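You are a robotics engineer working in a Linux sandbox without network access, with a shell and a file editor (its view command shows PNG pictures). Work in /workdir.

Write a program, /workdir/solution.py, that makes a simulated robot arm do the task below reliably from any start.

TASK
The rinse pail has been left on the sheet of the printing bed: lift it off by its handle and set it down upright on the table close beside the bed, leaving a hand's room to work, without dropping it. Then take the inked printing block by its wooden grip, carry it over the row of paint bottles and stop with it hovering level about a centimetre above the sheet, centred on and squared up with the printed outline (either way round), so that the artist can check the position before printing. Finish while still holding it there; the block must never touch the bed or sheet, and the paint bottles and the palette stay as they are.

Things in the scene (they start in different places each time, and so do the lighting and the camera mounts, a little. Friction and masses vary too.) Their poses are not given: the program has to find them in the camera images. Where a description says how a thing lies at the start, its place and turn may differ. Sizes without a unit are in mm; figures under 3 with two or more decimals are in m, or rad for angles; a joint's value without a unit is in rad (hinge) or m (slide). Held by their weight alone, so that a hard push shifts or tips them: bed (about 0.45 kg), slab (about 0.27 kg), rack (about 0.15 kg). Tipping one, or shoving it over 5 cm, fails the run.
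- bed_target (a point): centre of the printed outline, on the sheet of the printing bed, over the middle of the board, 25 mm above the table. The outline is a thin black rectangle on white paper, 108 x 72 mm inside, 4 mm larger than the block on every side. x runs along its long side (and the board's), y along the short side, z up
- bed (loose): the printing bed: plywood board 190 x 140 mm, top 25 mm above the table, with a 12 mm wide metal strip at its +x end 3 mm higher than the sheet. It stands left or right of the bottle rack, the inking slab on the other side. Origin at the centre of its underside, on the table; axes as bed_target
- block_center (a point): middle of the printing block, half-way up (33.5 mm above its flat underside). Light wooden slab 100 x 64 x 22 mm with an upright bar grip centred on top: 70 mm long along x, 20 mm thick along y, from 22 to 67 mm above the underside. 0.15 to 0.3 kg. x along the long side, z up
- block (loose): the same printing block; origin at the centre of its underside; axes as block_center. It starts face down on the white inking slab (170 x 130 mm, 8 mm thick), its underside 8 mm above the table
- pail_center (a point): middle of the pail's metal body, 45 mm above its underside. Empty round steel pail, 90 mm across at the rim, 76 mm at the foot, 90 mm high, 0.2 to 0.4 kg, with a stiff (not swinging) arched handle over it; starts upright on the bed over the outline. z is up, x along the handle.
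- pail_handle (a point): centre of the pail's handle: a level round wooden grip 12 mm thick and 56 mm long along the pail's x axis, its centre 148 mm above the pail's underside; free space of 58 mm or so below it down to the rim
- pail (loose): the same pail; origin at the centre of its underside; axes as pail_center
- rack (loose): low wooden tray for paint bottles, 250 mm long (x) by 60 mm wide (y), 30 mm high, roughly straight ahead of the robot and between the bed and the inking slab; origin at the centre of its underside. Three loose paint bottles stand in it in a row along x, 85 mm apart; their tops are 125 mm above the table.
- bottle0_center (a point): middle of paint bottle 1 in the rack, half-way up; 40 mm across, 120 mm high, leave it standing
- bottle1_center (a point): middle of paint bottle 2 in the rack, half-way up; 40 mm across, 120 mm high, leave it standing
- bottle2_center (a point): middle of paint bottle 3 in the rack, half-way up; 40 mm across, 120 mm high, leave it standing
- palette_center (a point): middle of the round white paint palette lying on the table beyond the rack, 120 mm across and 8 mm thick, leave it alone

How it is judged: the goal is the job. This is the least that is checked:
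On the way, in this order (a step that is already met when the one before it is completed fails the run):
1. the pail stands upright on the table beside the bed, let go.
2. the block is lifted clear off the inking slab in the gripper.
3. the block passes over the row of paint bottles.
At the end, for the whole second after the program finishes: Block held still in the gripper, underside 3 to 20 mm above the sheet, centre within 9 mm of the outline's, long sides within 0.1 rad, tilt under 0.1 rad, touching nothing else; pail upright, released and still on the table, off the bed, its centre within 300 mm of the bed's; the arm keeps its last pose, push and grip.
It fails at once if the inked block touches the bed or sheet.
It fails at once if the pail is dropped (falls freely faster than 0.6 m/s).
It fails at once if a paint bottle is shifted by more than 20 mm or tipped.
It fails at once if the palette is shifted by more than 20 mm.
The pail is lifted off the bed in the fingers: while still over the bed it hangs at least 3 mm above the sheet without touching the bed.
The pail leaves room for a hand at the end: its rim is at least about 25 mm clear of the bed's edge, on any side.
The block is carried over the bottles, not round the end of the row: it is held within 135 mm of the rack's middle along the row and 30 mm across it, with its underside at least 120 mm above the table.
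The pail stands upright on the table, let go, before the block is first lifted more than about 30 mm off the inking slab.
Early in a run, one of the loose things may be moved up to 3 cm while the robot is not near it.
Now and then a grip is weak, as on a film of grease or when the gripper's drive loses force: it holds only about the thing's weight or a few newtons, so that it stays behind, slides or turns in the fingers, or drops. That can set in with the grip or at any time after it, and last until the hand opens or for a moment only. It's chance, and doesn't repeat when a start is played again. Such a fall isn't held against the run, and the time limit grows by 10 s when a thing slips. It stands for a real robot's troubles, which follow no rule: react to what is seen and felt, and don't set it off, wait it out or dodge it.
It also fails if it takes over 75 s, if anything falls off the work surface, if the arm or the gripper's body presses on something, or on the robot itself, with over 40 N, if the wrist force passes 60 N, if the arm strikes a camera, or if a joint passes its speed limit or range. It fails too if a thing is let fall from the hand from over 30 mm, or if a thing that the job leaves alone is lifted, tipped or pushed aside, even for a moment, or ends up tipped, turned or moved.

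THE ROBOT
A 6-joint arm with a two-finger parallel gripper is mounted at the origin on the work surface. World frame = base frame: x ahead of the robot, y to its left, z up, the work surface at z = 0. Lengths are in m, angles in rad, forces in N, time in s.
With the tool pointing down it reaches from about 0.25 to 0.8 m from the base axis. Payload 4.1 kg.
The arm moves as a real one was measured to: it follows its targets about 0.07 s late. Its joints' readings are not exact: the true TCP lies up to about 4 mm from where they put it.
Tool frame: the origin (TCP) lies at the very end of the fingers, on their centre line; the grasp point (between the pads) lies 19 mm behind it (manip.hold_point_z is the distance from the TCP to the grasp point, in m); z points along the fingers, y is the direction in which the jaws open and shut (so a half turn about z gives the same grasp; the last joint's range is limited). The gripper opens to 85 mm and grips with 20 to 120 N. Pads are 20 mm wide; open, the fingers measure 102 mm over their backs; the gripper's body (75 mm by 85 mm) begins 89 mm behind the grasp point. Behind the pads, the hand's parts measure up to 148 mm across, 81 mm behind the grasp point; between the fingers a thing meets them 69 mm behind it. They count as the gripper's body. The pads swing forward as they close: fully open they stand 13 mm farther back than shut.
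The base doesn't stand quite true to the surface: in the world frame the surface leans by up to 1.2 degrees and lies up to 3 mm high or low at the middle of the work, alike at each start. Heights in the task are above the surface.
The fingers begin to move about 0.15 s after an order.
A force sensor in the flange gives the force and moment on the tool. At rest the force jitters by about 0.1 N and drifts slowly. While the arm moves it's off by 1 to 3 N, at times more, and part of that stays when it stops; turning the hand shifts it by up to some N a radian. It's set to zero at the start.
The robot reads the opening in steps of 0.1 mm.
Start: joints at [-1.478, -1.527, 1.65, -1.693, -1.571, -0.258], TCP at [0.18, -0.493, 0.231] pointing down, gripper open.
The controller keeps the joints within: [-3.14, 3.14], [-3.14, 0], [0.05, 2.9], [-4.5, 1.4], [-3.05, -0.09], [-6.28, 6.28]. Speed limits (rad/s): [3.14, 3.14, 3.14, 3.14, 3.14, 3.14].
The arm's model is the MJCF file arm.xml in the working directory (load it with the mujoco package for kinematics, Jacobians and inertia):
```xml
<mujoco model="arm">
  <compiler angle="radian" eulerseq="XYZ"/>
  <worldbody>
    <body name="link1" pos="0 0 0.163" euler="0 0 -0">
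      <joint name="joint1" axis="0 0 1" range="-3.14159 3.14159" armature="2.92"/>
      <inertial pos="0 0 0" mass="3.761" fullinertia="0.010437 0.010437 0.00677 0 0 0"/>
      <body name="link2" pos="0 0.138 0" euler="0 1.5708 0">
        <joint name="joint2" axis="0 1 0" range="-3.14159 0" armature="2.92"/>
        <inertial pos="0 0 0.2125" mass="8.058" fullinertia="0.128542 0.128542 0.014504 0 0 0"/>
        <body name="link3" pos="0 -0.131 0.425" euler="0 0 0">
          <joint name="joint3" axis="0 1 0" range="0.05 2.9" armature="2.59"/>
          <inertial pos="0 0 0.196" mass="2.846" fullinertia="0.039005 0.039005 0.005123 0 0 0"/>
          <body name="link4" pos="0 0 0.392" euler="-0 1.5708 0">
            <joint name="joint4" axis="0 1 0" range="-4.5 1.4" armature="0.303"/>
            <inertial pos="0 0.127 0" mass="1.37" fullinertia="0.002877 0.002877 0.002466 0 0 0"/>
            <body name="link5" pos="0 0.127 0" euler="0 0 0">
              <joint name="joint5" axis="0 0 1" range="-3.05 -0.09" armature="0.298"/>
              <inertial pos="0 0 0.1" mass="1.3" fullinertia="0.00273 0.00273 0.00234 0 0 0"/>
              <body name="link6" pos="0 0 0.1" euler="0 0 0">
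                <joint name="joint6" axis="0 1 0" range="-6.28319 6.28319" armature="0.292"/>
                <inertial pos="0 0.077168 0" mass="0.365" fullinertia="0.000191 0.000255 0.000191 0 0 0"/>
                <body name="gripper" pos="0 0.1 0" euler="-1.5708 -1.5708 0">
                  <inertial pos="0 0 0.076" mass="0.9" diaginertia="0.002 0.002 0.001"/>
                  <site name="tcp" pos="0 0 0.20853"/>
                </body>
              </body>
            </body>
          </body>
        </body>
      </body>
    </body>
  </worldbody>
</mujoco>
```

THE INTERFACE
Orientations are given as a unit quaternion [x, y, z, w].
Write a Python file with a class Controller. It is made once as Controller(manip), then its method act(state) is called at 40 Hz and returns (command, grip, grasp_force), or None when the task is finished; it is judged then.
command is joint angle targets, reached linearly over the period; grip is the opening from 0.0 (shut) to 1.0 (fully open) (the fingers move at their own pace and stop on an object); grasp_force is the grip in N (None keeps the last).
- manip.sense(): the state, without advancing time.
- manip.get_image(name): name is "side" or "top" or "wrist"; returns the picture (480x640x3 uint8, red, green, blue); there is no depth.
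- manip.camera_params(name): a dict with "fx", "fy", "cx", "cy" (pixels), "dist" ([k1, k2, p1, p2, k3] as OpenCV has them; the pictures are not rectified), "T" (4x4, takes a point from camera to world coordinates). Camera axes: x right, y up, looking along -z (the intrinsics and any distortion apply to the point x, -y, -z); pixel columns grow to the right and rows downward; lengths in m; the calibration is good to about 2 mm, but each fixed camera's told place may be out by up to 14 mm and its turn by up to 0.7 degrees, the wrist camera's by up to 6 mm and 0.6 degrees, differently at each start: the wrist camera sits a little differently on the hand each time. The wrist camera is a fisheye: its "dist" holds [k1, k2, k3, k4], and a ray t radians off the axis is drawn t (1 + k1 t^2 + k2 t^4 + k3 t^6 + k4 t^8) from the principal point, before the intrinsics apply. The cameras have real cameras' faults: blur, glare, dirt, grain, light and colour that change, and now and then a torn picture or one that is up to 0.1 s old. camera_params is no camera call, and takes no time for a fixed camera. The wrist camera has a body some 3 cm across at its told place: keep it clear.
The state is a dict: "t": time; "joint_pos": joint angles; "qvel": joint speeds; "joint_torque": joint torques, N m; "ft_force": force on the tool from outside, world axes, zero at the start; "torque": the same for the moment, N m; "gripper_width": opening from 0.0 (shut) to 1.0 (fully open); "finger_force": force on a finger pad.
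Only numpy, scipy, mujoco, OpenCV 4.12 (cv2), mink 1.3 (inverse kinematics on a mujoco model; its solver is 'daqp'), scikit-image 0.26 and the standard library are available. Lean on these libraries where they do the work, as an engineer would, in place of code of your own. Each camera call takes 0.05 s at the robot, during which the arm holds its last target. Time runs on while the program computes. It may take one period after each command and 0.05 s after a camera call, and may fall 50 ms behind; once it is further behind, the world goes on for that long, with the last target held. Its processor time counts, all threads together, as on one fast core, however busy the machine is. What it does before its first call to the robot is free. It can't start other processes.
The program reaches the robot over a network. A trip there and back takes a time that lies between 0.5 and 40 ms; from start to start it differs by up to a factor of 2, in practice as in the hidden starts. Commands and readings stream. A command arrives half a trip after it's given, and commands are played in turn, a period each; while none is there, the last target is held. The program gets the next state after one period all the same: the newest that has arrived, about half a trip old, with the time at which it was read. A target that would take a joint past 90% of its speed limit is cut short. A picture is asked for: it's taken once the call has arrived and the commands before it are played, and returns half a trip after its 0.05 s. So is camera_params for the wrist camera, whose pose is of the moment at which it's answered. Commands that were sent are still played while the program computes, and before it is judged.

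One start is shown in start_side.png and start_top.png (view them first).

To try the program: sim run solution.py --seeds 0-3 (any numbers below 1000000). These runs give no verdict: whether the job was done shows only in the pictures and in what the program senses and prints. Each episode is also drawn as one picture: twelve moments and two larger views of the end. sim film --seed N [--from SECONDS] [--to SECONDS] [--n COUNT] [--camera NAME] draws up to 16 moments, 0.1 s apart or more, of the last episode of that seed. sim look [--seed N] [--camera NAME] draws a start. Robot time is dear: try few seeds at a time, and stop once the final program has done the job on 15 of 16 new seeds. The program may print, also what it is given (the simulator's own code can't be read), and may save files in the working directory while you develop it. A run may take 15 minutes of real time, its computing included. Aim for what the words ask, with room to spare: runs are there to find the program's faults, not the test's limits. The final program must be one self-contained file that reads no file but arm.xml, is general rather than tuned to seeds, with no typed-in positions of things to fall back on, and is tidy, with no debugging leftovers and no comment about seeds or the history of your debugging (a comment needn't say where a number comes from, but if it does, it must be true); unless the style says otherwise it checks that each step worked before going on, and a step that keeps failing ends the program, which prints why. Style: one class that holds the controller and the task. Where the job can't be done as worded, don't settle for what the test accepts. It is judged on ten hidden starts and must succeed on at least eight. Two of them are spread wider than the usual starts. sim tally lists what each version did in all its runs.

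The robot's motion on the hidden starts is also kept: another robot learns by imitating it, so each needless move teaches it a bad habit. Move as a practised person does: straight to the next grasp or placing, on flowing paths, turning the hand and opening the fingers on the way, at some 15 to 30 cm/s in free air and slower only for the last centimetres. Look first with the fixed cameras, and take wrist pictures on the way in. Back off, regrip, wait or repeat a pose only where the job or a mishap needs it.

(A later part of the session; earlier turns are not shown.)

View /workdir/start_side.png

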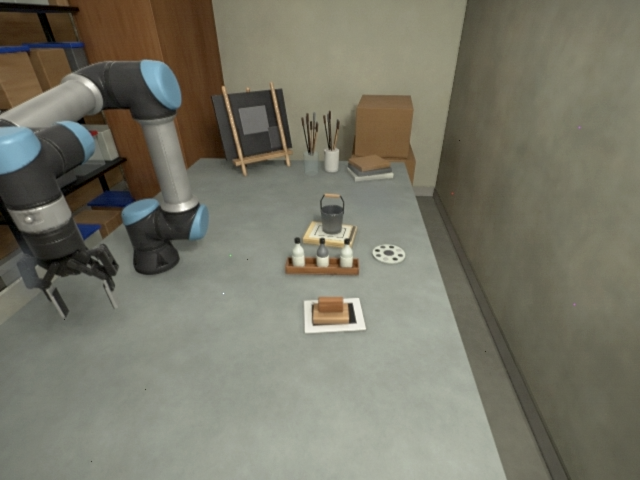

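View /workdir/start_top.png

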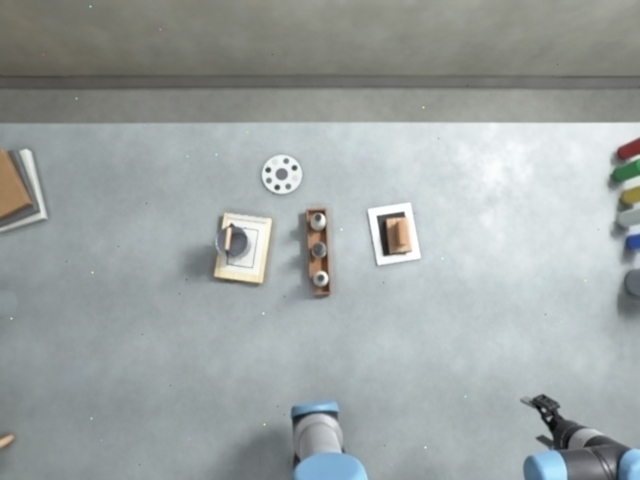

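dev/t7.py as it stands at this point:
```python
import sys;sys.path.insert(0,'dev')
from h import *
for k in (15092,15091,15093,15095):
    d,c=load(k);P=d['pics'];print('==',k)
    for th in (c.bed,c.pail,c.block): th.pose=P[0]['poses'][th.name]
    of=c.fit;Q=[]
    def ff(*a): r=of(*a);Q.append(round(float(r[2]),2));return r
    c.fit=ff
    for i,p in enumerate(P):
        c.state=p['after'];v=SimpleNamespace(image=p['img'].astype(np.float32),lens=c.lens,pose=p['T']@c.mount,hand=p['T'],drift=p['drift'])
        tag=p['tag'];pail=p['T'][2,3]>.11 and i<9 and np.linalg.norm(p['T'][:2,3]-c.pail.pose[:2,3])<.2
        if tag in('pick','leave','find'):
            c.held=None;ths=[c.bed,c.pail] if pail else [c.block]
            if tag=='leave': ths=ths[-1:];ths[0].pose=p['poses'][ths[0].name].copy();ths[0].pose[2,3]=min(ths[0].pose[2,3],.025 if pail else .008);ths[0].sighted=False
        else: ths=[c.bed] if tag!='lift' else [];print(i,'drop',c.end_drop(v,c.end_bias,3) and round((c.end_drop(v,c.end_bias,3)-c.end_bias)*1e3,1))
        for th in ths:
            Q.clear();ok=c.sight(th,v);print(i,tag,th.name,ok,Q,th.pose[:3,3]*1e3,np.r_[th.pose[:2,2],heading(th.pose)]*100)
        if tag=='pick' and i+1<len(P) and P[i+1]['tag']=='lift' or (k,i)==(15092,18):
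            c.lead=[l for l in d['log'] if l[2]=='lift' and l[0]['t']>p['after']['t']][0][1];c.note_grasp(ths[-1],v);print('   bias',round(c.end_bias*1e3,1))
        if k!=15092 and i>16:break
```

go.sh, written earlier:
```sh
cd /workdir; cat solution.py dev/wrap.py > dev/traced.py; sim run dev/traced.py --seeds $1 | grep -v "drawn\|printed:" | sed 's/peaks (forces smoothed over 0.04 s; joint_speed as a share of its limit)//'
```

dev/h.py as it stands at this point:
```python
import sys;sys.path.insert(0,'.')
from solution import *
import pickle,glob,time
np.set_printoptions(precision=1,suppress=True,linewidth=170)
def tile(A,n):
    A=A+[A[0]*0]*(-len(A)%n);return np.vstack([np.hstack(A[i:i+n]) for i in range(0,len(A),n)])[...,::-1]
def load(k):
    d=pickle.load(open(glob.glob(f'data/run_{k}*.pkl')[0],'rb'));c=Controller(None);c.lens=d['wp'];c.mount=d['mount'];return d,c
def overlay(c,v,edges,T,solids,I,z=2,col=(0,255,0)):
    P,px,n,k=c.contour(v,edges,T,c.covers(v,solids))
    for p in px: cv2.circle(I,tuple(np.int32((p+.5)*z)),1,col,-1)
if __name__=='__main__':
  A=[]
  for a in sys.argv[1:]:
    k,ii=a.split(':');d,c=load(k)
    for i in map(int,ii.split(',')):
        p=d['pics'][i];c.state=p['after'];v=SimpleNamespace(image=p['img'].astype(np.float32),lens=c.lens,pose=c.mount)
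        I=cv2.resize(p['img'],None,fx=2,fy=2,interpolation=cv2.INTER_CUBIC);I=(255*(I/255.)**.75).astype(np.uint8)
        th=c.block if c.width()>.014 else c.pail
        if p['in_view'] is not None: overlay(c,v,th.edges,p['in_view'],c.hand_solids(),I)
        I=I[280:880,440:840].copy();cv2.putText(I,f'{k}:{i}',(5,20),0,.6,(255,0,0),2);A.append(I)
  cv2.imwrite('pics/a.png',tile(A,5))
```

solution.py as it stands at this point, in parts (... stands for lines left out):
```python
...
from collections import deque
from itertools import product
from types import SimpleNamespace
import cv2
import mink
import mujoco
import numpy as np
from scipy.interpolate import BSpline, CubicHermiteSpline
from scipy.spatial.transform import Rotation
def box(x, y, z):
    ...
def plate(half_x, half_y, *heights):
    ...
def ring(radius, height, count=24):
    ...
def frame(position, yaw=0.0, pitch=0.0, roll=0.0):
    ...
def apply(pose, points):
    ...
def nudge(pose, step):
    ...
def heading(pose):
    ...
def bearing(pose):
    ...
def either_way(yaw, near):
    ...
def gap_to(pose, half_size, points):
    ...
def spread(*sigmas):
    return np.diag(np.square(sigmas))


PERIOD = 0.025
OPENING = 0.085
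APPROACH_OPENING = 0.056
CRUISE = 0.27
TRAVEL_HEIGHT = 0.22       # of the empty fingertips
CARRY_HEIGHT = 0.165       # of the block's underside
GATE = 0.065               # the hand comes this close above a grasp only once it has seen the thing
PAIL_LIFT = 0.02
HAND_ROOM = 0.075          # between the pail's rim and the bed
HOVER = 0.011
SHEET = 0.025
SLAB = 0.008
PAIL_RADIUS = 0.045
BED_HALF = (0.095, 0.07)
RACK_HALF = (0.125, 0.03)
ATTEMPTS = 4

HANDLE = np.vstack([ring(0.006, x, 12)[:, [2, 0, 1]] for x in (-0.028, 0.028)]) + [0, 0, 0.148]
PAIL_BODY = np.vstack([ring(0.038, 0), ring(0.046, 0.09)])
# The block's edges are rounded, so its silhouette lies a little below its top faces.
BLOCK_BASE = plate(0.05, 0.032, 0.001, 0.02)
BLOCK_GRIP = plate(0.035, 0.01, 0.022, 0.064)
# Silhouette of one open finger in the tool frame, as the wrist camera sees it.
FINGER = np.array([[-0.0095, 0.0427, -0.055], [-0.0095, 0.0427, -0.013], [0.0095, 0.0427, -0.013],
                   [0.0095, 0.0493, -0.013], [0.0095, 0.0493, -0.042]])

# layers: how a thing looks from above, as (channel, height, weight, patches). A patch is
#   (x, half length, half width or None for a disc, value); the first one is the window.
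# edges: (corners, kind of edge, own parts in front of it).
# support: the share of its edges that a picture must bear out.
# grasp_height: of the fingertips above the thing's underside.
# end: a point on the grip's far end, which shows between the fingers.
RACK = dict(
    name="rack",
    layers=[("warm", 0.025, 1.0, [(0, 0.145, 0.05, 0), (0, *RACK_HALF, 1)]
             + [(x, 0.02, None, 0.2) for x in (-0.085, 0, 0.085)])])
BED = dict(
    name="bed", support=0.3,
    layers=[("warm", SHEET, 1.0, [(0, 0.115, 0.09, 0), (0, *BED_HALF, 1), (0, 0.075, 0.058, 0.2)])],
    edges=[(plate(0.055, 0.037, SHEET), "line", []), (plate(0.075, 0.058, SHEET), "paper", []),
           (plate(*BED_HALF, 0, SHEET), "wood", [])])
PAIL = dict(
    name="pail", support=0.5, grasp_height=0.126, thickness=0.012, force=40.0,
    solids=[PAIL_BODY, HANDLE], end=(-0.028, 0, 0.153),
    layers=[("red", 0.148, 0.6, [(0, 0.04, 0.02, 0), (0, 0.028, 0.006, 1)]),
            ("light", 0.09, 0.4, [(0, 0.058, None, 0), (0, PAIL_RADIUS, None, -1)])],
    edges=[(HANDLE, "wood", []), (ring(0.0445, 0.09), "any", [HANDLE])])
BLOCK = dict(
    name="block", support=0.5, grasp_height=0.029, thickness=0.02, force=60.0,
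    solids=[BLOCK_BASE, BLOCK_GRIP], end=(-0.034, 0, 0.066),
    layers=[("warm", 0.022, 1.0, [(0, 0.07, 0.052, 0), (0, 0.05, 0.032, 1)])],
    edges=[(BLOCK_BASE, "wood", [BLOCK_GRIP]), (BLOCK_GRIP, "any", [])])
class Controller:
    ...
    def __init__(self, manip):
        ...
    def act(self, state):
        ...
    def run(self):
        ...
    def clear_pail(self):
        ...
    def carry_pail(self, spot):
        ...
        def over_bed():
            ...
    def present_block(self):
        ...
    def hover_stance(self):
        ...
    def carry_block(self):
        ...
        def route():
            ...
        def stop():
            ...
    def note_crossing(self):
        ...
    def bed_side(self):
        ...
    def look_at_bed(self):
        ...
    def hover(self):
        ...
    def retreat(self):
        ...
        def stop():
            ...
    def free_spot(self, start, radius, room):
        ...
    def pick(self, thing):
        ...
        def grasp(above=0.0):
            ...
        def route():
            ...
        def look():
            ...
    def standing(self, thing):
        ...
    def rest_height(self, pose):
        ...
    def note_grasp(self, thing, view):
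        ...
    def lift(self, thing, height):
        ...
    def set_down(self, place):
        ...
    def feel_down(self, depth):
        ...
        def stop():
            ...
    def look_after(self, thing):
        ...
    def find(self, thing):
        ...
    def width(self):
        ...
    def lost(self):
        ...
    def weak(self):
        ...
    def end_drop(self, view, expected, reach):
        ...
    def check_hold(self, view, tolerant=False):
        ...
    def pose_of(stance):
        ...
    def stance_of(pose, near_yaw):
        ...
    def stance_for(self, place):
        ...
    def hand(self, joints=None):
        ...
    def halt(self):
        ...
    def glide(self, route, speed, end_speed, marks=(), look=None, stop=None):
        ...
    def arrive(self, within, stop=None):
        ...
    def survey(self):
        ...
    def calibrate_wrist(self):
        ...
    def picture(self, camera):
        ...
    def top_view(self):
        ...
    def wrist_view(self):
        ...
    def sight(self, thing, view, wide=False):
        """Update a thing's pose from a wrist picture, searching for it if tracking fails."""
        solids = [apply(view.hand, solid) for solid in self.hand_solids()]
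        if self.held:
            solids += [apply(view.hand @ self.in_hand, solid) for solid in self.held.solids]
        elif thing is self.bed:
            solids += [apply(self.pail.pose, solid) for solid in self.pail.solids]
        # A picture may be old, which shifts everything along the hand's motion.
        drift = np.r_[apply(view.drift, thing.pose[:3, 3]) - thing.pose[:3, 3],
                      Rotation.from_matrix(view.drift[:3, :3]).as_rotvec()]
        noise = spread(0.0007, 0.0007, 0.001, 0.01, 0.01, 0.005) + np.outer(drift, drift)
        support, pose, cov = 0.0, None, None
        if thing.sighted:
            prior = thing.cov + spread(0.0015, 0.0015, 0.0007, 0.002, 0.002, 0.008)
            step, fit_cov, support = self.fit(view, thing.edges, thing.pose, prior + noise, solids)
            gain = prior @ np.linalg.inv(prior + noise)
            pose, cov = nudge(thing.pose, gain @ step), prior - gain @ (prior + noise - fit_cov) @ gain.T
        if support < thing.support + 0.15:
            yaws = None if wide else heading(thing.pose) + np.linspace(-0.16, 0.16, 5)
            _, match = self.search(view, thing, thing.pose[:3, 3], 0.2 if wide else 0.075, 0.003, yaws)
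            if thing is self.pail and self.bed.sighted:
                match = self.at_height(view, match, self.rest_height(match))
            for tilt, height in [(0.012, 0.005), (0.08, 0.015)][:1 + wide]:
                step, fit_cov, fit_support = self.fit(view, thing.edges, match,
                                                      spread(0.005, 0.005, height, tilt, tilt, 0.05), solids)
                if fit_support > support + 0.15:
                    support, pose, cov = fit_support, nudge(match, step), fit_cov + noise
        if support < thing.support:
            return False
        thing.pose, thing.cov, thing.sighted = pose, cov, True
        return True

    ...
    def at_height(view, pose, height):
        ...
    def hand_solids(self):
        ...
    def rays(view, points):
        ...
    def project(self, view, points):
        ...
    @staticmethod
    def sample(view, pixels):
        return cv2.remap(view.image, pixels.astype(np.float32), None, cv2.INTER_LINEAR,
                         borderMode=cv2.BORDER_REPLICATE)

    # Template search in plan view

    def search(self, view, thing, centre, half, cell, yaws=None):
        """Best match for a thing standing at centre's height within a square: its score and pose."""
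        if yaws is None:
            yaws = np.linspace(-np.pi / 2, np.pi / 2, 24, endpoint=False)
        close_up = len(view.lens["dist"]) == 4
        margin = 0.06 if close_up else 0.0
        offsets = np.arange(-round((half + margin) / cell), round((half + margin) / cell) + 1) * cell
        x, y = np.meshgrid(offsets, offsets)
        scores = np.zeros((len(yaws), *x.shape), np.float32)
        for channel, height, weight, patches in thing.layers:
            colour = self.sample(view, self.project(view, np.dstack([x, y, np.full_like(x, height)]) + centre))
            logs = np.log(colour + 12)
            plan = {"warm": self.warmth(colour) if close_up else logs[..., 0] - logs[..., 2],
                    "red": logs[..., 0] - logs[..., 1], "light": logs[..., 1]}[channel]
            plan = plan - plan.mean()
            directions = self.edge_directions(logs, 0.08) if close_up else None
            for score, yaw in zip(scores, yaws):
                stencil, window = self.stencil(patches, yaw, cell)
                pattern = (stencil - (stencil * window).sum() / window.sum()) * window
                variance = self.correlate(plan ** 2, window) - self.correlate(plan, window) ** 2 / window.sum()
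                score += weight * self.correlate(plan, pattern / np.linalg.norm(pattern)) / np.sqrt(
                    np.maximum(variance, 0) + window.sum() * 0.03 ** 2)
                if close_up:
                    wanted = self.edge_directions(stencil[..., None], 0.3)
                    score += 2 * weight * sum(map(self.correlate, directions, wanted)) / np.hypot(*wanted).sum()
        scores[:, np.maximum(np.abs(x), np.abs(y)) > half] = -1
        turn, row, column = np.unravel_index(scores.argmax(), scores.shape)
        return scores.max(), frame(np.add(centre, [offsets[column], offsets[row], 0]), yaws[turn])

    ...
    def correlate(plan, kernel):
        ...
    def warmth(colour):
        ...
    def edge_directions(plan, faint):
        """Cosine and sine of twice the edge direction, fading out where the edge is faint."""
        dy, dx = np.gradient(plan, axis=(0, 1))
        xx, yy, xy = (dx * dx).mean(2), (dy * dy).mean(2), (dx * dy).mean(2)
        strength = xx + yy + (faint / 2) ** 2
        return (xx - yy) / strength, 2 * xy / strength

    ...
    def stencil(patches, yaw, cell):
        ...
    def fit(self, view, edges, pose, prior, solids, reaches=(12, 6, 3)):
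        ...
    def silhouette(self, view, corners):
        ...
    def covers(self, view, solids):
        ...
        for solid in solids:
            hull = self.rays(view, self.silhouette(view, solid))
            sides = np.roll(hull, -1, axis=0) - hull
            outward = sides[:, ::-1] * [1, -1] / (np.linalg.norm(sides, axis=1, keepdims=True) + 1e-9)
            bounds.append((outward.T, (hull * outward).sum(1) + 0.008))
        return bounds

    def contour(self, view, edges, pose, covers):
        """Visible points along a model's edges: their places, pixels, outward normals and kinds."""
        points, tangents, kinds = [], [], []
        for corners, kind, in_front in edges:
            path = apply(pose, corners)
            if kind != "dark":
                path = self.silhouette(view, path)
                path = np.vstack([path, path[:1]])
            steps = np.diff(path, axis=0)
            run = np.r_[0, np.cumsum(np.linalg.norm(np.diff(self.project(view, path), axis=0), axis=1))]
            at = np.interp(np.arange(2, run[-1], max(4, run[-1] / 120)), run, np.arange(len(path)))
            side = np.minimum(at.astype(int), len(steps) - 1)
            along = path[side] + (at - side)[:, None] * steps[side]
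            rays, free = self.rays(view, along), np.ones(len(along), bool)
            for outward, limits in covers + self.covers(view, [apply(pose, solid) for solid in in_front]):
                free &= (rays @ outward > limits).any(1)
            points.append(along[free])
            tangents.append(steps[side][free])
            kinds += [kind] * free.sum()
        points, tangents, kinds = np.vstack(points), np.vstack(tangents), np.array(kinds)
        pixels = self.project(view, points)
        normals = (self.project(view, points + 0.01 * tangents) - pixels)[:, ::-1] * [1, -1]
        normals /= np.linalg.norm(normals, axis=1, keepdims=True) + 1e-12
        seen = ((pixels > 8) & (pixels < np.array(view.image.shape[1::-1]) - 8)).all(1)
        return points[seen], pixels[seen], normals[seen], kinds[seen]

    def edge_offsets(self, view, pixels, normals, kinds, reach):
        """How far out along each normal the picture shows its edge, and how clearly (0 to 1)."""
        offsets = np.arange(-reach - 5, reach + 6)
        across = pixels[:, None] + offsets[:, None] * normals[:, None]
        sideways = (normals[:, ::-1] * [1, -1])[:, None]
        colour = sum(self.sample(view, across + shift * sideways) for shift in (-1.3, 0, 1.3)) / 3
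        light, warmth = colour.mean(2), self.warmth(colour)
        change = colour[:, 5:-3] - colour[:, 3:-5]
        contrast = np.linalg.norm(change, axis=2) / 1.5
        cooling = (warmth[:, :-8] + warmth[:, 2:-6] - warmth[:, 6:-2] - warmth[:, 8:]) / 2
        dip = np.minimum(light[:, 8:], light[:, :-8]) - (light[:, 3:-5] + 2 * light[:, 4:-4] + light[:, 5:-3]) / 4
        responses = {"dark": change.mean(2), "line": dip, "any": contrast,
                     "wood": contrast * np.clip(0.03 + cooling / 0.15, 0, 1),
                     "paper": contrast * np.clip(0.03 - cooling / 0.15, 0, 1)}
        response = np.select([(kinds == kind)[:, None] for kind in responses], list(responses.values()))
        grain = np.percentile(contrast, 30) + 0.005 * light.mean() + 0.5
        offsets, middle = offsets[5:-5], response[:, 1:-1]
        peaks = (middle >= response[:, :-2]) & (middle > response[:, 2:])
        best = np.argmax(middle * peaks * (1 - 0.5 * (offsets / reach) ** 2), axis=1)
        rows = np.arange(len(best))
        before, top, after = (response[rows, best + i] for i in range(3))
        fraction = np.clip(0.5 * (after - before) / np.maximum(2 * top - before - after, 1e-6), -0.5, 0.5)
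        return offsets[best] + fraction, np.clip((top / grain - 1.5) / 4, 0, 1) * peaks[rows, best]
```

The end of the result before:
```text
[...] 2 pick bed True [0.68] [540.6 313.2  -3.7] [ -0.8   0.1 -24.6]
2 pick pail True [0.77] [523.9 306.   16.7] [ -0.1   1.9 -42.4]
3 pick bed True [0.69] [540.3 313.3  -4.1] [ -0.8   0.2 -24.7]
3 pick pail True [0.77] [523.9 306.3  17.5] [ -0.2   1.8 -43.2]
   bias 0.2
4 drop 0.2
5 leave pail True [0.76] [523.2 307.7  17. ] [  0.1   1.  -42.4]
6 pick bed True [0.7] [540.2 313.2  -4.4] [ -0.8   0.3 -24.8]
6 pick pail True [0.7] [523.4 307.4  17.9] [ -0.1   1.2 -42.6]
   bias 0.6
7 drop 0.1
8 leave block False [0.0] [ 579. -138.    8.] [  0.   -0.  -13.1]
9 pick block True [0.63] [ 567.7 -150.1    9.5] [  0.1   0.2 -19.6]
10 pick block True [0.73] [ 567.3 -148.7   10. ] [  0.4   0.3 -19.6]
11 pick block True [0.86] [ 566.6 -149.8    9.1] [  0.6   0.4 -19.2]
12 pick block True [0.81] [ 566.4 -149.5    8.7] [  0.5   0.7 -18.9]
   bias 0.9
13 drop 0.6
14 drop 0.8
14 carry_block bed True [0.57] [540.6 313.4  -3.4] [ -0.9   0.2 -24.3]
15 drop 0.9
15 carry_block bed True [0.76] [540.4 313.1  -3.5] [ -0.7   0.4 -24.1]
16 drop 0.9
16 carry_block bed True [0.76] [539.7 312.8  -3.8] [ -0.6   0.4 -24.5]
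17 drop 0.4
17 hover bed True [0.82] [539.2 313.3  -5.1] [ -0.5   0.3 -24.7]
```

```bash
cd /workdir; cat > dev/t8.py <<'E'
import sys;sys.path.insert(0,'dev')
from h import *
np.set_printoptions(precision=0,linewidth=200)
for k,i in ((15091,2),(15095,2),(15093,12),(15092,3),(15092,25)):
    d,c=load(k);p=d['pics'][i];c.state=p['after'];v=SimpleNamespace(image=p['img'].astype(np.float32),lens=c.lens,pose=p['T']@c.mount)
    T=d['pics'][i+1]['poses']['bed'];sol=[apply(p['T'],s) for s in c.hand_solids()]+([apply(p['poses']['pail'],PAIL_BODY)] if i<5 else [apply(p['T']@p['in_hand'],BLOCK_BASE)])
    s,C,q=c.fit(v,c.bed.edges[:1],T,spread(.005,.005,.005,.003,.003,.02),sol);T=nudge(T,s);print('==',k,i,q,T[:3,3]*1e3)
    for e in c.bed.edges:
        P,px,n,kk=c.contour(v,[e],T,c.covers(v,sol));o,cl=c.edge_offsets(v,px,n,kk,3)
        print(e[1],len(o),'off',np.round(np.percentile(o,[25,50,75]),2).tolist(),'clar',np.round(np.percentile(cl,[25,50,75]),2).tolist())
        col=np.median(c.sample(v,px[:,None]+np.arange(-7,8)[:,None]*n[:,None]),0);print('   L',col.mean(1),' R-B',col[:,0]-col[:,2])
for k,i in ((15091,8),(15095,11),(15092,8),(15092,21)):
    d,c=load(k);p=d['pics'][i];c.state=p['after'];v=SimpleNamespace(image=p['img'].astype(np.float32),lens=c.lens,pose=p['T']@c.mount)
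    T=d['pics'][i+1]['poses']['block'];sol=[apply(p['T'],s) for s in c.hand_solids()];print('==',k,i)
    P,px,n,kk=c.contour(v,c.block.edges[:1],T,c.covers(v,sol));o,cl=c.edge_offsets(v,px,n,kk,3)
    for nm,m in (('left',n[:,0]<-.8),('right',n[:,0]>.8),('top',n[:,1]<-.8),('bot',n[:,1]>.8)):
        if m.sum()<2: continue
        col=np.median(c.sample(v,px[m,None]+np.arange(-7,8)[:,None]*n[m,None]),0);print(nm,np.median(o[m]).round(1),np.median(cl[m]).round(1),'L',col.mean(1),' R-B',col[:,0]-col[:,2])
E
python dev/t8.py
```

```text
== 15091 2 0.972972972972973 [ 528. -248.    6.]
line 37 off [-0.01, 0.04, 0.06] clar [1.0, 1.0, 1.0]
   L [139. 138. 138. 140. 139. 107.  40.  11.  38. 108. 149. 155. 154. 155. 154.]  R-B [ -1.  -2.  -2.  -5.  -7.  -9. -10.  -4.  -5.  -7.  -3.  -2.  -2.   2.   1.]
paper 83 off [-1.4, -1.11, -0.98] clar [0.36, 0.57, 1.0]
   L [133. 136. 139. 141. 142. 143. 131. 119. 111. 110. 111. 108. 104. 124. 134.]  R-B [-1. -2.  1.  3.  8. 18. 27. 34. 42. 46. 45. 34. 27. 34. 46.]
wood 97 off [-1.81, -1.63, -1.17] clar [1.0, 1.0, 1.0]
   L [124. 118. 103.  89.  83.  68.  39.  25.  26.  29.  31.  34.  35.  35.  38.]  R-B [49. 46. 21. 36. 34. 29. 18.  7.  4. -0. -1. -3. -3. -3. -3.]
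== 15095 2 0.9777777777777777 [540. 313.   0.]
line 45 off [0.01, 0.04, 0.09] clar [1.0, 1.0, 1.0]
   L [201. 201. 201. 202. 202. 187. 137. 111. 136. 183. 202. 202. 201. 201. 201.]  R-B [-21. -21. -21. -21. -21. -21. -15. -13. -13. -21. -23. -21. -21. -21. -21.]
paper 77 off [-1.46, -1.11, -0.79] clar [0.08, 0.18, 0.31]
   L [199. 199. 199. 199. 198. 196. 192. 187. 185. 185. 186. 186. 185. 188. 191.]  R-B [-19. -19. -18. -16. -13.  -7.  -1.   9.  15.  17.  17.  16.  15.  10.   8.]
wood 97 off [-1.59, -1.3, -0.99] clar [0.82, 1.0, 1.0]
   L [187. 185. 182. 177. 173. 163. 133. 113. 115. 120. 121. 123. 125. 127. 128.]  R-B [14. 18. 24. 24. 21. 18. 19. 10.  3. -3. -4. -5. -6. -5. -7.]
== 15093 12 1.0 [ 560. -183.    4.]
line 67 off [-0.03, 0.0, 0.06] clar [1.0, 1.0, 1.0]
   L [183. 183. 182. 183. 175. 131.  53.  18.  50. 124. 177. 185. 184. 184. 184.]  R-B [5. 5. 6. 8. 9. 6. 6. 6. 7. 2. 3. 4. 4. 4. 4.]
paper 74 off [-1.74, -0.96, -0.61] clar [0.31, 0.56, 0.92]
   L [185. 185. 184. 184. 181. 168. 152. 134. 118. 106.  90.  82.  80.  93. 123.]  R-B [ 5.  5.  7.  9. 17. 31. 41. 51. 52. 53. 50. 40. 29. 26. 35.]
wood 69 off [-2.51, -1.74, -1.39] clar [0.85, 1.0, 1.0]
   L [137. 133. 124. 128. 130. 125.  99.  87.  86.  88.  90.  94.  98. 101. 102.]  R-B [47. 42. 52. 49. 45. 37. 26. 17.  7.  1. -1. -3. -2. -3. -3.]
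== 15092 3 1.0 [568. 182.  -1.]
line 56 off [-0.05, -0.01, 0.02] clar [1.0, 1.0, 1.0]
   L [205. 205. 205. 205. 204. 185. 124.  89. 126. 187. 204. 205. 205. 205. 205.]  R-B [-2. -2. -2. -2. -2. -0.  2.  2.  1. -2. -2. -2. -2. -2. -2.]
paper 83 off [-0.82, -0.53, -0.31] clar [0.0, 0.0, 0.14]
   L [205. 205. 205. 205. 205. 204. 203. 202. 200. 200. 200. 200. 201. 202. 203.]  R-B [-2. -2. -2. -2. -0.  1.  4.  8. 11. 13. 13. 12. 11.  9.  5.]
wood 90 off [-0.66, -0.18, 0.08] clar [0.0, 0.0, 0.84]
   L [203. 203. 203. 202. 202. 198. 186. 172. 169. 173. 176. 178. 182. 186. 188.]  R-B [5. 5. 6. 8. 9. 9. 8. 8. 6. 3. 2. 1. 1. 2. 1.]
== 15092 25 0.9452054794520548 [574. 185.  -3.]
line 73 off [-0.08, -0.01, 0.06] clar [0.75, 1.0, 1.0]
   L [205. 205. 205. 205. 204. 189. 138. 109. 134. 187. 204. 205. 205. 205. 205.]  R-B [-5. -5. -4. -3. -4. -1.  3. -5. -4. -2. -4. -5. -5. -5. -5.]
paper 76 off [-1.75, -1.14, -0.25] clar [0.0, 0.02, 0.97]
   L [205. 205. 205. 205. 205. 204. 203. 202. 201. 200. 200. 200. 201. 202. 203.]  R-B [-5. -5. -5. -4. -3. -1.  1.  4.  7.  8.  9.  9.  7.  4.  1.]
wood 91 off [-1.86, -1.42, -0.97] clar [0.0, 1.0, 1.0]
   L [202. 198. 194. 189. 172. 137. 104.  93.  93.  94.  98. 108. 119. 132. 151.]  R-B [ 4. 15. 24. 31. 34. 32. 24. 15.  8.  6.  3.  4.  3.  2.  5.]
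== 15091 8
left 0.6 0.5 L [114. 112. 116. 122. 129. 132. 120.  87.  47.  33.  34.  36.  37.  41.  72.]  R-B [76. 75. 76. 76. 73. 70. 64. 57. 47. 33. 28. 25. 24. 26. 25.]
right 0.1 1.0 L [43. 44. 43. 42. 43. 47. 44. 26.  5.  0.  0.  0.  0.  0.  0.]  R-B [44. 45. 45. 46. 45. 44. 39. 27.  7.  1.  0.  0.  0.  0.  0.]
top -1.1 0.8 L [74. 75. 77. 78. 71. 53. 29. 11.  6.  3.  0.  0.  0.  0.  0.]  R-B [62. 62. 61. 59. 55. 47. 36. 23. 15.  8.  1.  0.  0.  0.  0.]
bot -0.7 0.3 L [107. 108. 108. 107. 108. 107. 111. 119. 125. 126. 127. 127. 128. 132. 135.]  R-B [74. 73. 73. 73. 71. 63. 46. 35. 25. 20. 17. 15. 14. 15. 16.]
== 15095 11
left -0.1 1.0 L [154. 152. 151. 153. 157. 165. 149.  80.  27.  16.  19.  21.  22.  24.  26.]  R-B [70. 70. 69. 67. 65. 56. 43. 43. 28. 15.  8.  4.  2.  2.  4.]
right 0.2 0.3 L [78. 77. 77. 77. 76. 71. 65. 66. 76. 81. 82. 82. 84. 86. 90.]  R-B [57. 57. 57. 55. 52. 47. 41. 29. 18. 10.  7.  6.  5.  5.  5.]
top 0.1 0.7 L [158. 159. 158. 137.  93.  66.  56.  41.  20.  12.  12.  14.  15.  18.  20.]  R-B [63. 64. 64. 59. 55. 50. 39. 27. 19. 13.  6.  3.  2.  2.  2.]
bot 0.2 1.0 L [140. 140. 140. 140. 140. 135. 112.  87. 119. 157. 171. 172. 174. 178. 181.]  R-B [ 77.  77.  76.  74.  69.  58.  48.  39.  22.   7.  -2.  -4.  -6.  -9. -11.]
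== 15092 8
left -2.3 0.0 L [199. 198. 199. 200. 201. 202. 203. 204. 204. 205. 205. 206. 206. 206. 206.]  R-B [16. 16. 15. 14. 12.  9.  5.  4.  2.  0.  0. -2. -2. -2. -2.]
right -0.8 1.0 L [142. 146. 146. 147. 141. 122.  93.  58.  41.  40.  41.  42.  44.  47.  49.]  R-B [95. 95. 92. 93. 92. 84. 55. 36. 20. 10.  6.  3.  4.  3.  4.]
top 0.4 1.0 L [195. 195. 194. 192. 184. 168. 153. 170. 193. 203. 204. 205. 205. 205. 205.]  R-B [27. 28. 30. 34. 40. 41. 44. 32. 15.  5.  2.  1.  0.  0. -1.]
bot 0.1 1.0 L [192. 192. 192. 191. 192. 185. 146.  96.  69.  65.  66.  70.  76.  78.  79.]  R-B [33. 34. 35. 36. 35. 35. 38. 35. 24. 16. 11.  9.  8.  9.  9.]
== 15092 21
left -0.6 0.0 L [190. 190. 189. 188. 188. 189. 191. 193. 194. 196. 198. 199. 200. 200. 201.]  R-B [38. 39. 39. 40. 41. 39. 35. 32. 28. 23. 19. 16. 14. 13. 11.]
right -1.7 0.0 L [ 98.  99. 100. 102. 104. 111. 119. 127. 132. 137. 141. 146. 152. 158. 162.]  R-B [6. 5. 5. 5. 5. 7. 5. 5. 5. 6. 5. 5. 5. 7. 6.]
top -0.1 1.0 L [172. 170. 158. 137. 127. 123. 114.  94.  74.  70.  73.  79.  82.  85.  90.]  R-B [71. 68. 71. 69. 63. 55. 45. 33. 22. 13.  8.  5.  5.  4.  1.]
bot 1.2 0.0 L [192. 192. 192. 192. 192. 193. 193. 194. 195. 197. 198. 199. 200. 200. 201.]  R-B [29. 30. 29. 29. 30. 29. 28. 25. 20. 15.  9.  6.  5.  3.  2.]
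```

```bash
cd /workdir; python - <<'E'
s=open('solution.py').read()
def rep(a,b):
    global s
    assert s.count(a)==1,(s.count(a),a); s=s.replace(a,b)
rep("plate(0.055, 0.037, SHEET)","plate(0.0555, 0.0375, SHEET)")
rep("""        cooling = (warmth[:, :-8] + warmth[:, 2:-6] - warmth[:, 6:-2] - warmth[:, 8:]) / 2
""","""        # Colour is blurred more than brightness, so its steps are taken over a wider span.
        cooling, paling = (((value[:, 1:-7] + value[:, 2:-6] - value[:, 6:-2] - value[:, 7:-1]) / 2)
                           for value in (warmth, colour[..., 0] - colour[..., 2]))
        wood_step = contrast + 0.6 * np.abs(paling)
""")
rep('"wood": contrast * np.clip(0.03 + cooling / 0.15','"wood": wood_step * np.clip(0.04 + cooling / 0.12')
rep('"paper": contrast * np.clip(0.03 - cooling / 0.15','"paper": wood_step * np.clip(0.04 - cooling / 0.12')
rep("np.percentile(contrast, 30) + 0.005 * light.mean() + 0.5","np.percentile(contrast, 20) + 0.005 * light.mean() + 0.5")
rep("(top / grain - 1.5) / 4","(top / grain - 1.5) / 3")
open('solution.py','w').write(s)
E
python dev/t8.py | grep -v "^   L" | cut -c1-60|head -20; python dev/t6.py | tail -n +13 | grep -v " 0.4 ";python dev/t7.py | head -62
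```

```text
== 15091 2 0.972972972972973 [ 527. -248.    2.]
line 37 off [-0.04, 0.0, 0.04] clar [1.0, 1.0, 1.0]
paper 83 off [-0.64, -0.37, -0.25] clar [1.0, 1.0, 1.0]
wood 98 off [-0.93, -0.76, -0.29] clar [1.0, 1.0, 1.0]
== 15095 2 1.0 [540. 313.  -4.]
line 45 off [-0.0, 0.01, 0.04] clar [1.0, 1.0, 1.0]
paper 78 off [-0.73, -0.43, -0.08] clar [1.0, 1.0, 1.0]
wood 96 off [-0.58, -0.28, 0.09] clar [1.0, 1.0, 1.0]
== 15093 12 1.0 [ 559. -183.    1.]
line 67 off [-0.04, -0.01, 0.04] clar [1.0, 1.0, 1.0]
paper 74 off [-0.87, -0.34, 0.15] clar [1.0, 1.0, 1.0]
wood 68 off [-1.6, -0.79, -0.16] clar [1.0, 1.0, 1.0]
== 15092 3 1.0 [568. 181.  -4.]
line 56 off [-0.05, -0.02, 0.01] clar [1.0, 1.0, 1.0]
paper 83 off [0.09, 0.3, 0.52] clar [0.0, 1.0, 1.0]
wood 90 off [0.37, 0.98, 1.2] clar [0.0, 0.33, 1.0]
== 15092 25 1.0 [574. 185.  -6.]
line 73 off [-0.11, -0.03, 0.06] clar [1.0, 1.0, 1.0]
paper 76 off [-0.57, -0.13, 0.73] clar [0.0, 0.68, 1.0]
wood 91 off [-0.7, 0.1, 0.23] clar [0.0, 1.0, 1.0]
5478 1 pail 2:q0.51 [ 9 11  1 -1] 3:q0.54 [-1 -5 -6  1] 4:q0.66 [ 0 -5 -8  0] 5:q0.74 [ 0 -4 -8  0] 50ms
5478 1 block 13:q0.57 [ 2  0  2 -1] 14:q0.59 [ 3 -5  4  1] 15:q0.65 [0 0 0 0] 16:q0.66 [-1  0 -1  0] 17:q0.26 no 34ms
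5478 1 bed 2:q0.66 [10 14  1 -1] 3:q0.73 [ 1  1 -1  0] 4:q0.73 [ 0  0 -1  0] 11:q0.68 [0 0 1 0] 23:q0.04 no 24:q0.24 no 44ms
5479 1 pail 2:q0.64 [ 2  4 -4  2] 3:q0.66 [13 15  3  6] 4:q0.83 [ 0  1 -6  0] 5:q0.78 [ 1  1 -2  0] 50ms
5479 1 block 13:q0.68 [1 1 2 0] 14:q0.76 [1 1 4 0] 15:q0.80 [0 0 0 0] 16:q0.77 [0 0 0 0] 17:q0.81 [0 0 0 0] 32ms
5479 1 bed 2:q0.97 [0 1 1 1] 3:q0.93 [11 11  1  6] 4:q1.00 [ 0  0 -4  0] 11:q1.00 [0 0 1 1] 23:q0.96 [ 0 -2  2 -1] 24:q1.00 [ 0  0  1 -1] 41ms
5479 2.2 pail 2:q0.67 [ 0  6 -4  2] 3:q0.69 [11 12 -2  7] 4:q0.76 [ 0  1 -5  0] 5:q0.81 [ 0  1 -2  0] 48ms
5479 2.2 block 13:q0.43 no 14:q0.63 [1 1 6 1] 15:q0.70 [1 0 0 0] 16:q0.68 [ 0  0 -2  0] 17:q0.69 [ 0  0 -1  0] 32ms
5479 2.2 bed 2:q0.72 [0 1 4 1] 3:q0.72 [11 11  4  6] 4:q0.76 [ 0  0 -2  0] 11:q0.86 [0 0 3 1] 23:q0.98 [ 1 -1  3 -1] 24:q0.88 [ 0  0  2 -1] 42ms
5481 1 pail 2:q0.72 [1 1 3 3] 3:q0.68 [ 1  1 -3  2] 4:q0.72 [ 1  0 -3  0] 5:q0.80 [ 1  1 -3  0] 48ms
5481 1 block 13:q0.77 [  3 -15   3   0] 14:q0.75 [ 2  0  5 -1] 15:q0.90 [1 0 1 0] 16:q0.87 [0 0 0 0] 17:q0.91 [ 0  0 -1  0] 34ms
5481 1 bed 2:q0.81 [1 0 1 0] 3:q1.00 [1 0 1 1] 4:q1.00 [0 0 0 0] 11:q0.99 [ 0  0  2 -1] 23:q1.00 [0 2 0 1] 24:q0.82 [2 6 4 1] 41ms
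5481 2.2 pail 2:q0.31 no 3:q0.34 no 4:q0.24 no 5:q0.33 no 50ms
5481 2.2 block 13:q0.57 [  6 -12   9   0] 14:q0.72 [ 4  2 13  0] 15:q0.70 [ 3  1 10  0] 16:q0.72 [2 1 9 0] 17:q0.64 [1 1 6 0] 32ms
5481 2.2 bed 2:q0.21 no 3:q0.23 no 4:q0.26 no 11:q0.21 no 23:q0.04 no 24:q0.05 no 39ms
5480 1 pail 2:q0.77 [ 2  0 -3  1] 3:q0.86 [11 10 -5  7] 4:q0.71 [ 1 -1 -3  1] 5:q0.67 [0 0 0 0] 49ms
5480 1 block 13:q0.72 [0 0 0 0] 14:q0.92 [0 2 0 0] 15:q0.90 [0 0 0 0] 16:q0.93 [0 0 0 0] 17:q0.92 [0 0 0 0] 35ms
5480 1 bed 2:q0.98 [0 3 2 2] 3:q0.97 [ 9 12  2  8] 4:q1.00 [ 0 -1  0  0] 11:q0.71 [0 3 3 0] 42ms
5480 2.2 pail 2:q0.42 no 3:q0.40 no 4:q0.36 no 5:q0.88 [ 0 -3 -8  1] 50ms
5480 2.2 block 13:q0.58 [  4 -11   7  -1] 14:q0.29 no 15:q0.77 [1 0 3 0] 16:q0.85 [1 0 2 0] 17:q0.84 [1 0 1 0] 33ms
5480 2.2 bed 2:q0.52 [-1  3  7  1] 3:q0.53 [ 8 13  8  8] 4:q0.67 [0 0 5 0] 11:q0.45 [ 0  3  7 -1] 43ms
== 15092
0 pick bed True [0.39] [568.7 181.5   2.8] [  0.1   0.1 -28.5]
0 pick pail True [0.55] [558.5 178.6  23.6] [   0.7    0.4 -156.7]
1 pick bed True [0.65] [566.9 179.2   1.2] [  0.9   0.1 -28.9]
1 pick pail True [0.71] [560.8 181.   22.8] [  -0.5   -0.1 -156. ]
2 pick bed True [0.67] [568.  181.9  -0.4] [  0.8  -0.2 -28.8]
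2 pick pail True [0.76] [561.6 181.5  21.2] [  -1.    -0.4 -155.5]
3 pick bed True [0.61] [567.8 181.5  -1.7] [  0.6  -0.2 -28.8]
3 pick pail True [0.8] [562.1 180.4  19.9] [  -1.3   -0.6 -155.2]
   bias 0.0
4 drop 0.7
5 leave pail True [0.84] [607.7 368.6  -9.9] [ -1.1  -0.5 159.2]
6 pick block True [0.58] [ 599.  -256.3    9.7] [-0.2 -0.  37.1]
7 pick block True [0.56, 0.64] [ 599.  -250.3   13.1] [ 0.8  0.6 37.7]
8 pick block True [0.73] [ 598.3 -251.2   11.7] [ 0.5  0.7 38.1]
9 pick block True [0.67] [ 598.3 -250.8   10.6] [ 0.6  0.9 38.7]
   bias 1.8
10 drop 1.8
11 drop 2.0
11 carry_block bed True [0.49] [567.9 181.8  -2.3] [  0.3  -0.1 -28.5]
12 leave block True [0.55] [361.2 105.7  -4.5] [  0.8   1.3 -26.9]
13 pick block True [0.58, 0.26] [361.3 105.4  -3.3] [  0.6   0.9 -27.1]
   bias 0.8
14 drop 0.6
15 leave block False [0.44] [363.6 108.7   8. ] [  0.   -0.  -26.1]
16 find block True [0.61] [361.5  95.7  -0.7] [  0.1   0.  -19.3]
17 find block True [0.64, 0.8] [364.2 105.9  -2.7] [  0.2  -0.2 -18.4]
18 pick block True [0.79] [362.5 104.5  -2.9] [  0.4   0.1 -18.5]
   bias 0.9
19 leave block False [0.25] [362.3  98.    2.3] [  0.   -0.  -17.9]
20 find block True [0.58] [359.   89.7  -2.5] [  0.4   0.2 -18.6]
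21 pick block True [0.52, 0.4] [358.4  89.4  -2.6] [  0.6  -0.2 -18.2]
   bias 1.2
22 drop 0.2
23 drop 0.1
23 carry_block bed True [0.53] [567.8 183.2  -2.3] [ -0.1  -0.2 -28.3]
24 drop 0.2
24 carry_block bed True [0.63] [569.1 182.7  -0.7] [ -0.2   0.6 -28.3]
25 drop 0.4
25 carry_block bed True [0.68] [568.5 182.8  -1.5] [ -0.2   0.4 -28.3]
26 drop 0.2
26 hover bed True [0.59] [567.8 183.   -2.1] [ -0.1   0.2 -28.6]
== 15091
0 pick bed True [0.76] [ 527.7 -246.7    4.2] [-0.1  0.2 28. ]
0 pick pail True [0.67] [ 531.5 -251.6   22. ] [-0.7  1.7 34. ]
1 pick bed True [1.0] [ 524.9 -249.     3.4] [ 0.7  0.8 27.1]
1 pick pail True [0.89] [ 528.5 -255.    22. ] [-0.5  2.5 33.8]
2 pick bed True [1.0] [ 527.3 -248.2    2.5] [ 0.5  0.8 27.3]
2 pick pail True [0.92] [ 528.6 -254.6   21.9] [-0.7  2.5 33.7]
3 pick bed True [1.0] [ 527.2 -248.     0.7] [ 0.3  0.9 27.4]
3 pick pail True [0.9] [ 528.2 -253.9   21.8] [-0.7  2.4 33.4]
   bias 3.9
4 drop -1.1
5 leave pail True [0.91] [ 580.5 -431.3    2.5] [-0.1  1.1 33.4]
6 pick block True [0.73] [540.3 252.1   2.9] [ 0.2 -0.8 36.1]
7 pick block True [0.83] [539.9 244.1   5.8] [ 0.5 -0.2 35.7]
8 pick block True [0.8] [539.6 243.9   5.5] [ 0.7  0.2 35.5]
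9 pick block True [0.81] [538.9 243.5   2.5] [ 0.7  0.5 35.5]
   bias 3.1
10 drop -1.8
11 leave block True [0.73] [538.5 243.7   7.3] [ 0.2  0.5 35.4]
12 pick block True [0.79] [538.5 243.7   3.2] [ 0.4  0.6 35.5]
```

```bash
cd /workdir; python - <<'E'
s=open('solution.py').read()
def rep(a,b):
    global s
    assert s.count(a)==1,(s.count(a),a); s=s.replace(a,b)
rep("def search(self, view, thing, centre, half, cell, yaws=None):","def search(self, view, thing, centre, half, cell, yaws=None, solids=()):")
rep("0.2 if wide else 0.075, 0.003, yaws)","0.2 if wide else 0.075, 0.003, yaws, solids)")
rep("""            colour = self.sample(view, self.project(view, np.dstack([x, y, np.full_like(x, height)]) + centre))
""","""            points = np.dstack([x, y, np.full_like(x, height)]) + centre
            colour = self.sample(view, self.project(view, points))
            shown = self.uncovered(view, points, covers)
""")
rep("        scores = np.zeros((len(yaws), *x.shape), np.float32)\n","        scores, covers = np.zeros((len(yaws), *x.shape), np.float32), self.covers(view, solids)\n")
rep("            plan = plan - plan.mean()\n","            plan = (plan - np.median(plan)) * shown\n")
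rep("directions = self.edge_directions(logs, 0.08) if close_up else None","directions = self.edge_directions(logs, 0.08) * shown if close_up else None")
rep("return (xx - yy) / strength, 2 * xy / strength","return np.array([xx - yy, 2 * xy]) / strength")
rep("""            rays, free = self.rays(view, along), np.ones(len(along), bool)
            for outward, limits in covers + self.covers(view, [apply(pose, solid) for solid in in_front]):
                free &= (rays @ outward > limits).any(1)
""","""            free = self.uncovered(view, along, covers + self.covers(view, [apply(pose, part) for part in in_front]))
""")
rep("""    def contour(""","""    def uncovered(self, view, points, covers):
        rays, free = self.rays(view, points), np.ones(points.shape[:-1], bool)
        for outward, limits in covers:
            free &= (rays @ outward > limits).any(-1)
        return free

    def contour(""")
open('solution.py','w').write(s)
E
python dev/t6.py | tail -n +13 | grep -v " 0.4 " | head -9; mkdir -p data/old; mv data/run_* data/old/; sed -i "s#f'data/run_{k}\*.pkl')#f'data/**/run_{k}*.pkl',recursive=True)#" dev/h.py; bash dev/go.sh 0-7
```

```text
5478 1 pail 2:q0.51 [ 9 11  1 -1] 3:q0.54 [-1 -5 -6  1] 4:q0.66 [ 0 -5 -8  0] 5:q0.74 [ 0 -4 -8  0] 53ms
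5478 1 block 13:q0.57 [ 2  0  2 -1] 14:q0.59 [ 3 -5  4  1] 15:q0.65 [0 0 0 0] 16:q0.66 [-1  0 -1  0] 17:q0.26 no 34ms
5478 1 bed 2:q0.66 [ 9 14  1 -1] 3:q0.73 [ 1  1 -1  0] 4:q0.73 [ 0  0 -1  0] 11:q0.68 [0 0 1 0] 23:q0.22 no 24:q0.26 no 42ms
5479 1 pail 2:q0.64 [ 2  4 -4  2] 3:q0.66 [13 15  3  6] 4:q0.83 [ 0  1 -6  0] 5:q0.78 [ 1  1 -2  0] 54ms
5479 1 block 13:q0.68 [1 1 2 0] 14:q0.76 [1 1 4 0] 15:q0.80 [0 0 0 0] 16:q0.78 [0 0 0 0] 17:q0.81 [0 0 0 0] 36ms
5479 1 bed 2:q0.97 [0 1 1 1] 3:q0.93 [11 11  1  6] 4:q1.00 [ 0  0 -4  0] 11:q1.00 [0 0 1 1] 23:q0.96 [ 0 -2  2 -1] 24:q1.00 [ 0  0  1 -1] 44ms
5479 2.2 pail 2:q0.67 [ 0  6 -4  2] 3:q0.69 [11 12 -2  7] 4:q0.76 [ 0  1 -5  0] 5:q0.81 [ 0  1 -2  0] 54ms
5479 2.2 block 13:q0.43 no 14:q0.63 [1 1 6 1] 15:q0.70 [1 0 0 0] 16:q0.68 [ 0  0 -2  0] 17:q0.69 [ 0  0 -1  0] 35ms
5479 2.2 bed 2:q0.72 [0 1 4 1] 3:q0.72 [11 11  4  6] 4:q0.76 [ 0  0 -2  0] 11:q0.86 [0 0 3 1] 23:q0.98 [ 1 -1  3 -1] 24:q0.88 [ 0  0  2 -1] 44ms
seed 0: ran (35.93 s, 1.37 s of it while the program computed)
  : {'wrist_N': 16.09, 'joint_speed': 0.32}
    13.54 p10 hold none 4.3mm slid [ 0.4  0.  33.8]
    The block slipped; taking it again.
    19.52 p15 hold none 3.7mm slid [-0.4  0.  35.2]
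    The block slipped; taking it again.
    25.45 p20 hold none 4.3mm slid [-0.4  0.  34.7]
    The block slipped; taking it again.
    31.39 p25 hold none 4.4mm slid [-0.1  0.  34.5]
    The block slipped; taking it again.
    Stopped: the block could not be held.
    /workdir/data/run_22599_15313 29 pics
seed 1: ran (16.92 s, 0.42 s of it while the program computed)
  : {'wrist_N': 13.83, 'joint_speed': 0.33}
    The block hovers over the outline.
    est [ 0.1  0.3 11.8] inhand [-0.4  0.  30. ] bias 2.0 room 77 crossed True
    /workdir/data/run_22595_15294 15 pics
seed 2: ran (17.96 s, 0.41 s of it while the program computed)
  : {'wrist_N': 20.62, 'joint_speed': 0.25}
    The block hovers over the outline.
    est [ 0.2 -0.4 11.6] inhand [-0.4  0.  31.3] bias 2.5 room 75 crossed True
    /workdir/data/run_22592_15295 15 pics
seed 3: ran (16.71 s, 0.41 s of it while the program computed)
  : {'wrist_N': 9.43, 'joint_speed': 0.37}
    The block hovers over the outline.
    est [-0.1 -0.  11.6] inhand [-0.1  0.  28.4] bias 0.1 room 73 crossed True
    /workdir/data/run_22596_15292 15 pics
seed 4: ran (23.49 s, 0.41 s of it while the program computed)
  : {'wrist_N': 31.6, 'joint_speed': 0.3}
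    14.22 WEAK 27.5 18.9 retreat
    14.27 firm 62.8 17.2 retreat
    16.10 p13 hold none 3.4mm slid [ 0.   0.  32.6]
    The block slipped; taking it again.
    The block hovers over the outline.
    est [-1.4 -0.4 11.8] inhand [-0.4  0.  29.3] bias 1.7 room 74 crossed True
    /workdir/data/run_25856_15319 21 pics
seed 5: ran (16.37 s, 0.42 s of it while the program computed)
  : {'wrist_N': 13.56, 'joint_speed': 0.34}
    The block hovers over the outline.
    est [ 0.1  0.3 12.9] inhand [-0.3  0.  30.6] bias 2.2 room 79 crossed True
    /workdir/data/run_25997_15312 15 pics
seed 6: ran (18.67 s, 0.51 s of it while the program computed)
  : {'wrist_N': 13.22, 'joint_speed': 0.26}
    The block hovers over the outline.
    est [-0.1 -0.3 12.1] inhand [-0.3  0.  30. ] bias 1.4 room 76 crossed True
    /workdir/data/run_26107_15315 15 pics
seed 7: ran (23.57 s, 0.41 s of it while the program computed)
  : {'wrist_N': 14.94, 'joint_speed': 0.24}
    15.83 p14 hold none 19.7mm slid [-0.1  0.  47.2]
    The block slipped; taking it again.
    The block hovers over the outline.
    est [ 1.3 -0.9 12.1] inhand [ 0.  0. 29.] bias 0.6 room 76 crossed True
    /workdir/data/run_29233_15336 22 pics
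8 run
```

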